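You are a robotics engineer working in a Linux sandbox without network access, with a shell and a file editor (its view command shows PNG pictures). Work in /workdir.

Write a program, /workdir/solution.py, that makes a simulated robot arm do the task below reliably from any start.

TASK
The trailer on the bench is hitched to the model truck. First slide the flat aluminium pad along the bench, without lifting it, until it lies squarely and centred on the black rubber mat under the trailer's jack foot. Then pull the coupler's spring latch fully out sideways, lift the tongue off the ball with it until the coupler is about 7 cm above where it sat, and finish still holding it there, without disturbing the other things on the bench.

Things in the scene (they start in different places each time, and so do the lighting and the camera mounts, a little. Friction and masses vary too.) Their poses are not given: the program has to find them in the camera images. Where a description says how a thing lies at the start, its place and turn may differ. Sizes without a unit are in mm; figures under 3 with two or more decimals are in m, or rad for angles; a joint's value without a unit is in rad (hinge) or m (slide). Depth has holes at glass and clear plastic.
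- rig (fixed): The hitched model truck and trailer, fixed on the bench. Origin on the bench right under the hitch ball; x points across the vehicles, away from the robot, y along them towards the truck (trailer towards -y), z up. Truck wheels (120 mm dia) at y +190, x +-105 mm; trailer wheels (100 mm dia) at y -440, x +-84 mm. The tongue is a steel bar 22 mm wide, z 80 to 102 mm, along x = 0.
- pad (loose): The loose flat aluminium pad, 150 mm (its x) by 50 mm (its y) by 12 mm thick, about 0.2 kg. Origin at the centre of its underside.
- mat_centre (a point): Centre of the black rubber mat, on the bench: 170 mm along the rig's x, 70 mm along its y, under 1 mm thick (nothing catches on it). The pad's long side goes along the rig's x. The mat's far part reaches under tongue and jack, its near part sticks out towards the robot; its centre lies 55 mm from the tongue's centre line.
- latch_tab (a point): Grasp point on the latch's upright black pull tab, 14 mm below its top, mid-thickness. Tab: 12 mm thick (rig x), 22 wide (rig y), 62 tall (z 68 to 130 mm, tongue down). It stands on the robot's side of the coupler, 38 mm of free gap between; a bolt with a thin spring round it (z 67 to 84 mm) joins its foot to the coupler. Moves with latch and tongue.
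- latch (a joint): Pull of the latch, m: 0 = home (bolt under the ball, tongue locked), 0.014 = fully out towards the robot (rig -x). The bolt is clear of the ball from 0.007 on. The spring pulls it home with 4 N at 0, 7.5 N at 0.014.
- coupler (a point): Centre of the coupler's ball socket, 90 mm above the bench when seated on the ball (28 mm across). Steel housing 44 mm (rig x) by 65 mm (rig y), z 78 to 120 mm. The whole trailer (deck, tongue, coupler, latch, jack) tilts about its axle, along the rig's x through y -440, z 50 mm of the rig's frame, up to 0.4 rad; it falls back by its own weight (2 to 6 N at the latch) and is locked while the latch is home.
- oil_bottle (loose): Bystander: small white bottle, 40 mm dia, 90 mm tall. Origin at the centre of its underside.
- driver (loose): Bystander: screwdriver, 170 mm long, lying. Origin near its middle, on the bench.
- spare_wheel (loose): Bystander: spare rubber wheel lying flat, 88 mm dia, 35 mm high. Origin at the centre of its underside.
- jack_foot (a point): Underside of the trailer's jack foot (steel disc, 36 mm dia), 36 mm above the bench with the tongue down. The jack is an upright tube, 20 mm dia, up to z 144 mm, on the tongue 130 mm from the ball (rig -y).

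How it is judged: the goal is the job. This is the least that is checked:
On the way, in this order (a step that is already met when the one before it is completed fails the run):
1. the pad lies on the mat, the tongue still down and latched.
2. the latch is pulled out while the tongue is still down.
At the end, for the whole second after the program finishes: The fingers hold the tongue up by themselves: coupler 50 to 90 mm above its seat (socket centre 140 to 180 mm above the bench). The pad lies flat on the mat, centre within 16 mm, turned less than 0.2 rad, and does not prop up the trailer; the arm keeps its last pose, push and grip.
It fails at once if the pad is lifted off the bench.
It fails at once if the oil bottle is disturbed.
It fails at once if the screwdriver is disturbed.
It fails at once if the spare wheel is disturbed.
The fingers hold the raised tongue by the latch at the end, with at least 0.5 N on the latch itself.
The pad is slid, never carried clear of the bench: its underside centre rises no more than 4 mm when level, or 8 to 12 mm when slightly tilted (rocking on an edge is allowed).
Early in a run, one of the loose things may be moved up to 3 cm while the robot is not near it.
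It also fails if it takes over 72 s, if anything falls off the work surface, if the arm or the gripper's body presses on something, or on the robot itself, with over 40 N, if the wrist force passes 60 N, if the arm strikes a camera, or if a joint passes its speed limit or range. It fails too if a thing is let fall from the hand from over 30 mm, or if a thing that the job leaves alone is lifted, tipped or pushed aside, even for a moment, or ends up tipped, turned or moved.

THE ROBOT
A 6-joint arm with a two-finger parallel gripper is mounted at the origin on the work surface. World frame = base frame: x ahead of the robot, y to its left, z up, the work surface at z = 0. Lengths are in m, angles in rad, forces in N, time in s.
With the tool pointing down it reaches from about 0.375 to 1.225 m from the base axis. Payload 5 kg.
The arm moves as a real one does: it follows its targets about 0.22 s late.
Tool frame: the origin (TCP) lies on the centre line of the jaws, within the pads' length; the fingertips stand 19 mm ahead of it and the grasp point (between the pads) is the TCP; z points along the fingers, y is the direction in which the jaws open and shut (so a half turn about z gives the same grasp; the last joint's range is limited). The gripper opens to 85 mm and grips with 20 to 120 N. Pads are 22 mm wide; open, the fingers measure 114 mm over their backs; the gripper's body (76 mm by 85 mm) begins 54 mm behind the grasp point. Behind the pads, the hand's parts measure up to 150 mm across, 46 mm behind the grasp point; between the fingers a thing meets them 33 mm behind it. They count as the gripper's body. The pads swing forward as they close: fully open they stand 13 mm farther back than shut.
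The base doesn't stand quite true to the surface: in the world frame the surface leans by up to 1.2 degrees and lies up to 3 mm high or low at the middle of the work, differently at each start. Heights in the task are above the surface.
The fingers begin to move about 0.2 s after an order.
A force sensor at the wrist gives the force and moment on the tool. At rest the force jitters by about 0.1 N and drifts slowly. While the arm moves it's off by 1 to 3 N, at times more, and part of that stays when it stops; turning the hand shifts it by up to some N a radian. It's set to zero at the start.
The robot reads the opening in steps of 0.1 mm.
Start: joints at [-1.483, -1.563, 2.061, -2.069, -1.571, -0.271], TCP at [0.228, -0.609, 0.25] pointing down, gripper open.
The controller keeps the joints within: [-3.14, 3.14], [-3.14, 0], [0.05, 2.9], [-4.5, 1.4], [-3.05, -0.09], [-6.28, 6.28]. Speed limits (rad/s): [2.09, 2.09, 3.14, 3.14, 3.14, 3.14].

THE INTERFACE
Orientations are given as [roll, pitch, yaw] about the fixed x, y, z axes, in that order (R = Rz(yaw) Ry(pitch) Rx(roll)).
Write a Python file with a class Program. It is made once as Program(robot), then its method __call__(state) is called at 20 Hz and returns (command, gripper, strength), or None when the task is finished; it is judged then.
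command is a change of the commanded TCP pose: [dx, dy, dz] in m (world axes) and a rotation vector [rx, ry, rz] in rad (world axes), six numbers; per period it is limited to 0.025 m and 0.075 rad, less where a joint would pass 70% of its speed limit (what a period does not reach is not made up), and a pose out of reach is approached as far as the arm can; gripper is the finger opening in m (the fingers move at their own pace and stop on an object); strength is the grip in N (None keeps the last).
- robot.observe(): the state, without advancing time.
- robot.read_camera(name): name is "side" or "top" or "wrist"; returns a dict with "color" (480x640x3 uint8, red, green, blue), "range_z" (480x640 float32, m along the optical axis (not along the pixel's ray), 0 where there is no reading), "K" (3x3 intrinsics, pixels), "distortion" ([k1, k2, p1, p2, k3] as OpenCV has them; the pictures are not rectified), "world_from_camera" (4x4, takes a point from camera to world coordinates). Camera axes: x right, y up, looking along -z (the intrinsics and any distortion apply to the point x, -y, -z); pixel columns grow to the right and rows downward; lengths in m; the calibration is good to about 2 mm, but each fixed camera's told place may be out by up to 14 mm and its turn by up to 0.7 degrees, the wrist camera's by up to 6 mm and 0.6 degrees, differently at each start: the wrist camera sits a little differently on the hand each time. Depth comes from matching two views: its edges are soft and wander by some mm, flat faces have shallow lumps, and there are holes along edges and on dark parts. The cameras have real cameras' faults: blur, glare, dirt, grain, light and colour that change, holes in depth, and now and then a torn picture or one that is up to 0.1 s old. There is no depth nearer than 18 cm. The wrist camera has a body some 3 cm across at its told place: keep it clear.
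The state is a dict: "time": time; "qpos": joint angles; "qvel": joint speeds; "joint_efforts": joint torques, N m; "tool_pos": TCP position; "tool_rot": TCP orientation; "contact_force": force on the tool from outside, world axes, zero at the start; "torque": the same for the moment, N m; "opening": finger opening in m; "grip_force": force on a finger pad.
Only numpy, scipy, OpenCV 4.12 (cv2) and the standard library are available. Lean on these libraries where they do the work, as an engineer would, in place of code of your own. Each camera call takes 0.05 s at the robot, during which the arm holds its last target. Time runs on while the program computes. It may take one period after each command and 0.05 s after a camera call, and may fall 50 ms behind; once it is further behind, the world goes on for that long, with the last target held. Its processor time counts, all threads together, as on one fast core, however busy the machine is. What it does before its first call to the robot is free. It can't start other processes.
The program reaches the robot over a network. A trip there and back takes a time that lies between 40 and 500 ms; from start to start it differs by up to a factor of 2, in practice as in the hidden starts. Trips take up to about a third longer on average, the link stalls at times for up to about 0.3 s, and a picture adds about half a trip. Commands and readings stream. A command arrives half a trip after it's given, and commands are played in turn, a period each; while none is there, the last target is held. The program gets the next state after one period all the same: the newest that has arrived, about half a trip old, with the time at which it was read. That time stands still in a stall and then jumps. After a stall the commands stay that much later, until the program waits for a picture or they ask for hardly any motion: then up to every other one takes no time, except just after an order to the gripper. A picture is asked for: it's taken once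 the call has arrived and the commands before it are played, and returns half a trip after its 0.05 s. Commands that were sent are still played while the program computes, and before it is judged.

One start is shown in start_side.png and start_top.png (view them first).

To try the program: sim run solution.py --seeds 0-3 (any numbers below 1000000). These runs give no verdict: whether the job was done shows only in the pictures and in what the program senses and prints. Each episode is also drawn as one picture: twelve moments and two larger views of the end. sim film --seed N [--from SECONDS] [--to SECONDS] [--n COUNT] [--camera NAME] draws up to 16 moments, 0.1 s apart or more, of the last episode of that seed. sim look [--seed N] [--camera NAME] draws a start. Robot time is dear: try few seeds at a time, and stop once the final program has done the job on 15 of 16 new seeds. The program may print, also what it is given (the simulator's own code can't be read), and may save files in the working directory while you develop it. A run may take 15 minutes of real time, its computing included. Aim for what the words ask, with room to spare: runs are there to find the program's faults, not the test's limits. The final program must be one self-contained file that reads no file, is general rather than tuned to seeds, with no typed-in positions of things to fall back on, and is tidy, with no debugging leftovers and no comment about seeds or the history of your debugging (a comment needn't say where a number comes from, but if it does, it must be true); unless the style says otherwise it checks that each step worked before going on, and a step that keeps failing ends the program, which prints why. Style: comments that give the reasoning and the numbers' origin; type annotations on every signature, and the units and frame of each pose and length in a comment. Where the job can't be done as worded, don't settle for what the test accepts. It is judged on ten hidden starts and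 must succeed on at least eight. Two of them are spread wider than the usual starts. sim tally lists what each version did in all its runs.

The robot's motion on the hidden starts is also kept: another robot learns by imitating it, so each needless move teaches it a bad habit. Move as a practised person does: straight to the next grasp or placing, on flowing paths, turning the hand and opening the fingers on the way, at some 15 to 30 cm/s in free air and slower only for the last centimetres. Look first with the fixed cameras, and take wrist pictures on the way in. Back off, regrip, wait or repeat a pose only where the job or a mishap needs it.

View /workdir/start_side.png

View /workdir/start_top.png

```bash
cd /workdir; ls -la; sim --help; sim run --help; sim look --help; sim film --help; nproc; python3 -V
```

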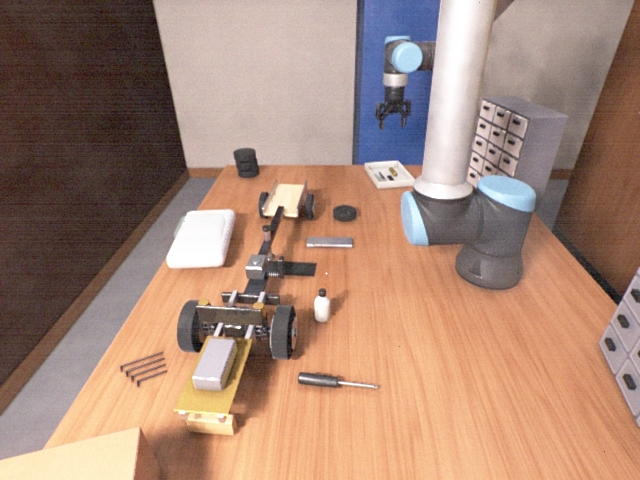

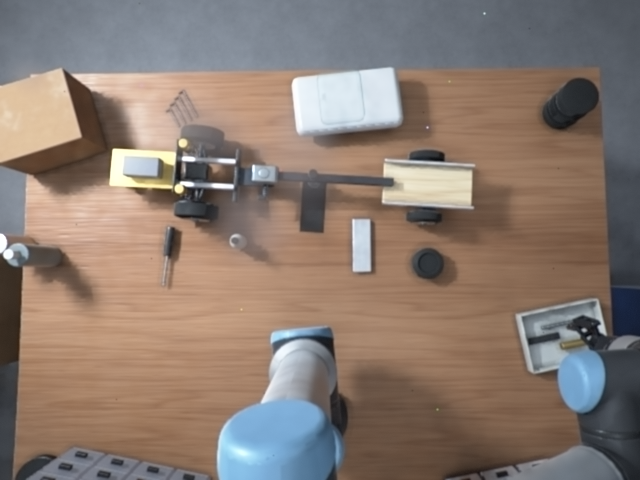

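```text
total 780
drwxr-xr-x  3 agent agent   4096 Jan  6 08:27 .
drwxr-xr-x 23 root  root    4096 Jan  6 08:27 ..
drwxr-xr-x  2 agent agent   4096 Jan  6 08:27 pics
-rw-r--r--  1 agent agent 475758 Jan  1  1970 start_side.png
-rw-r--r--  1 agent agent 304256 Jan  1  1970 start_top.png
usage: sim [-h] {run,look,film,tally} ...

positional arguments:
  {run,look,film,tally}

options:
  -h, --help            show this help message and exit
usage: sim run [-h] [--seeds SEEDS] [--film] program

positional arguments:
  program

options:
  -h, --help     show this help message and exit
  --seeds SEEDS
  --film
usage: sim look [-h] [--seed SEED] [--camera CAMERA]

options:
  -h, --help       show this help message and exit
  --seed SEED
  --camera CAMERA
usage: sim film [-h] [--seed SEED] [--from START] [--to STOP] [--n N]
                [--camera CAMERA]

options:
  -h, --help       show this help message and exit
  --seed SEED
  --from START
  --to STOP
  --n N
  --camera CAMERA
4
Python 3.13.15
```

```bash
cd /workdir; for s in 1 2 3 4 5 6; do sim look --seed $s --camera top; done; sim look --seed 1 --camera wrist; ls pics; python3 -c "import matplotlib; print('mpl')"; pip list 2>/dev/null
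```

```text
picture: /workdir/pics/look_1.png
picture: /workdir/pics/look_2.png
picture: /workdir/pics/look_3.png
picture: /workdir/pics/look_4.png
picture: /workdir/pics/look_5.png
picture: /workdir/pics/look_6.png
picture: /workdir/pics/look_7.png
look_1.png
look_2.png
look_3.png
look_4.png
look_5.png
look_6.png
look_7.png
Traceback (most recent call last):
  File "<string>", line 1, in <module>
    import matplotlib; print('mpl')
    ^^^^^^^^^^^^^^^^^
ModuleNotFoundError: No module named 'matplotlib'
```

```bash
cd /workdir; python3 -c "
import cv2,numpy as np
im=[cv2.imread(f'pics/look_{i}.png') for i in range(1,7)]
print(im[0].shape)
cv2.imwrite('m.png',np.vstack([np.hstack(im[:3]),np.hstack(im[3:])]))"
```

View /workdir/m.png

View /workdir/pics/look_7.png

```text
(480, 640, 3)
```

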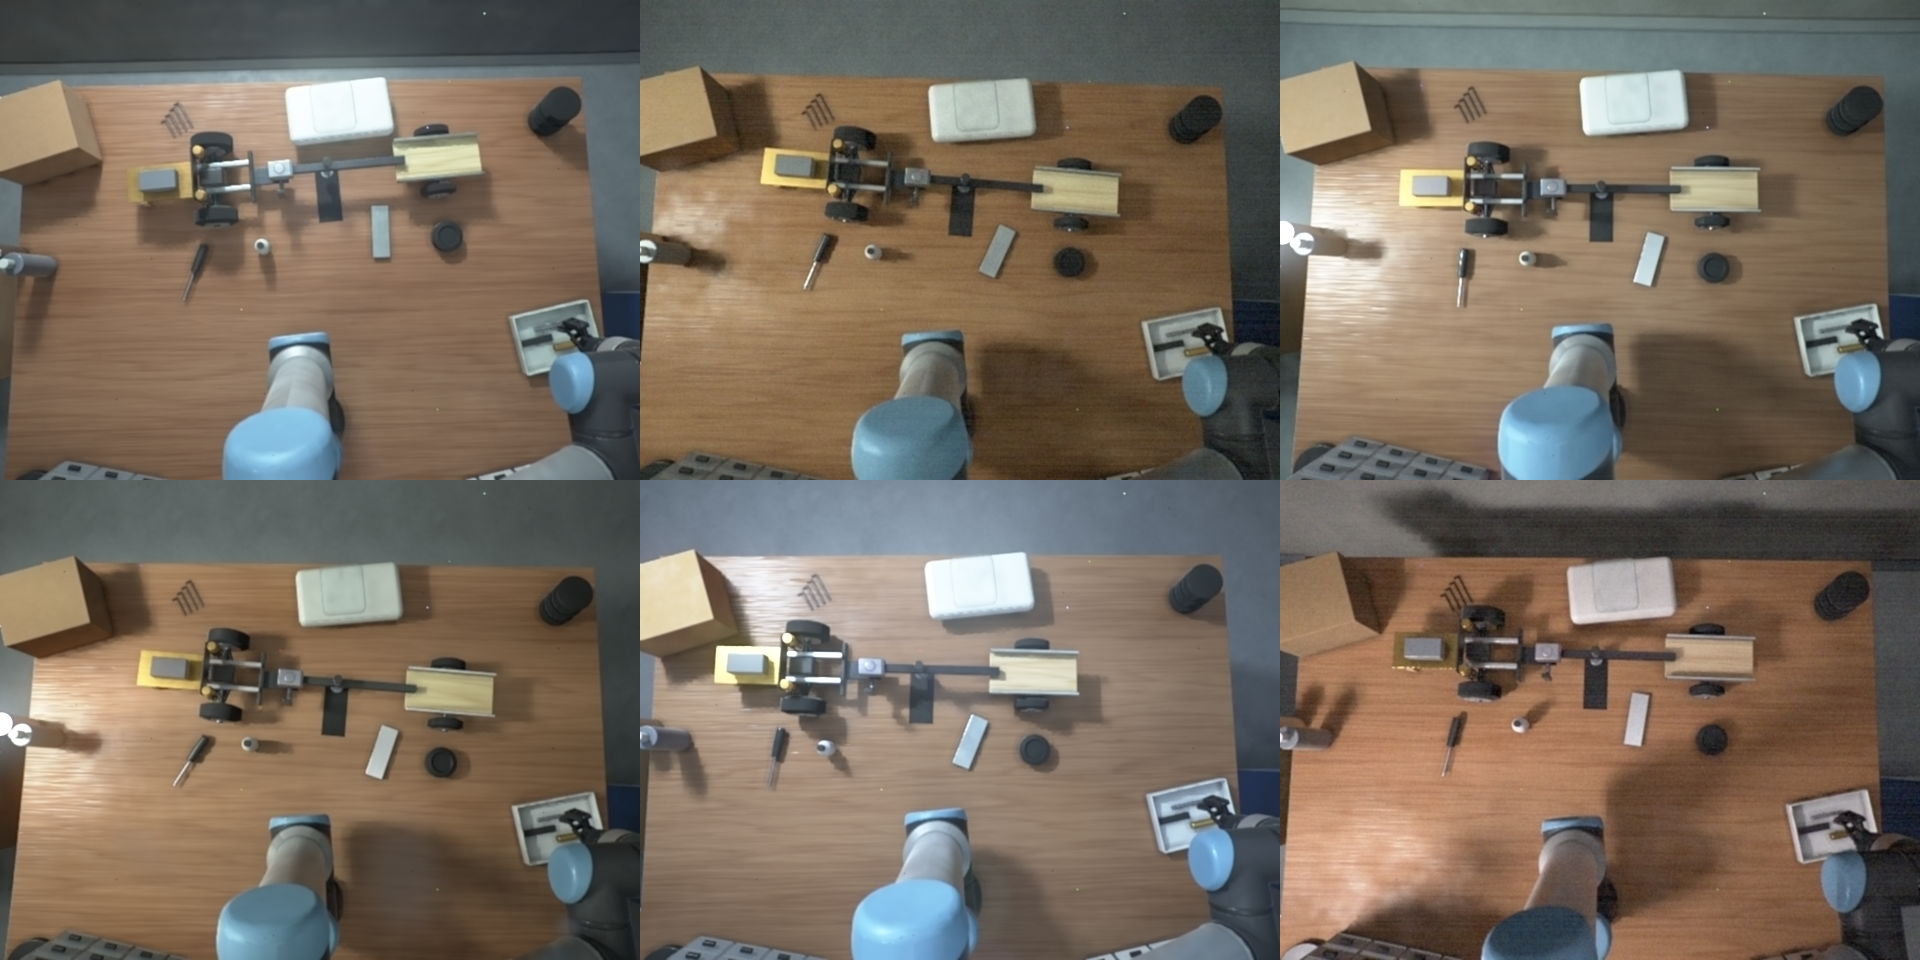

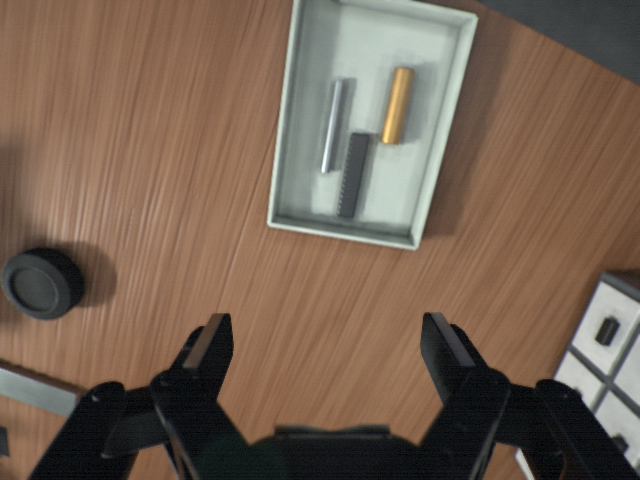

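```bash
cd /workdir; mkdir -p data; cat > rec0.py <<'E'
import numpy as np, pickle, glob
class Program:
    def __init__(s, robot):
        s.r=robot
    def __call__(s, st):
        d={'st':st}
        for n in ('top','side','wrist'):
            d[n]=s.r.read_camera(n); print(n, s.r.observe()['time'])
        np.set_printoptions(precision=4,suppress=True)
        print(st)
        for n in ('top','side','wrist'): print(n,d[n].keys(),d[n]['K'],d[n]['distortion'],d[n]['world_from_camera'])
        pickle.dump(d,open('data/s_%d.pkl'%len(glob.glob('data/s_*')),'wb'))
        return None
E
sim run rec0.py --seeds 0; ls data
```

```text
seed 0: ran (1.79 s)
  peaks (forces smoothed over 0.04 s; joint_speed as a share of its limit): {'wrist_N': 0.03, 'joint_speed': 0.0}
  printed:
    top 0.125
    side 0.2667
    wrist 0.4583
    {'time': 0.0, 'qpos': array([-1.483 , -1.5633,  2.0612, -2.0688, -1.5708, -0.271 ]), 'qvel': array([ 0.0009, -0.0007, -0.0019, -0.0013, -0.0019,  0.0002]), 'joint_efforts': array([ -0.368 , -41.3051, -41.7166,  -4.154 ,  -0.0053,   0.007 ]), 'tool_pos': array([ 0.2282, -0.6086,  0.2503]), 'tool_rot': array([ 3.1416, -0.0001, -1.212 ]), 'contact_force': array([0., 0., 0.]), 'torque': array([-0.0001, -0.0011,  0.0006]), 'grip_force': 0.0, 'opening': 0.085384}
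    top dict_keys(['color', 'range_z', 'K', 'distortion', 'world_from_camera']) [[438.3467   0.     319.5   ]
     [  0.     438.3467 239.5   ]
     [  0.       0.       1.    ]] [-0.05  0.06  0.    0.    0.  ] [[-0.013   0.9957 -0.0913  0.4005]
     [-0.9999 -0.0139 -0.0085 -0.0521]
     [-0.0097  0.0912  0.9958  1.2517]
     [ 0.      0.      0.      1.    ]]
    side dict_keys(['color', 'range_z', 'K', 'distortion', 'world_from_camera']) [[390.05   0.   321.43]
     [  0.   389.66 240.47]
     [  0.     0.     1.  ]] [-0.0533  0.0613  0.0001  0.0002 -0.0203] [[-0.9981  0.0496 -0.0363  0.4621]
     [-0.057  -0.5265  0.8482  0.9315]
     [ 0.0229  0.8487  0.5284  0.6911]
     [ 0.      0.      0.      1.    ]]
    wrist dict_keys(['color', 'range_z', 'K', 'distortion', 'world_from_camera']) [[333.7333   0.     319.5   ]
     [  0.     338.4667 239.5   ]
     [  0.       0.       1.    ]] [-0.0428 -0.001   0.      0.      0.    ] [[-0.9364  0.3316  0.1152  0.2656]
     [-0.3511 -0.8849 -0.306  -0.6846]
     [ 0.0005 -0.327   0.945   0.3728]
     [ 0.      0.      0.      1.    ]]
1 run
s_0.pkl
```

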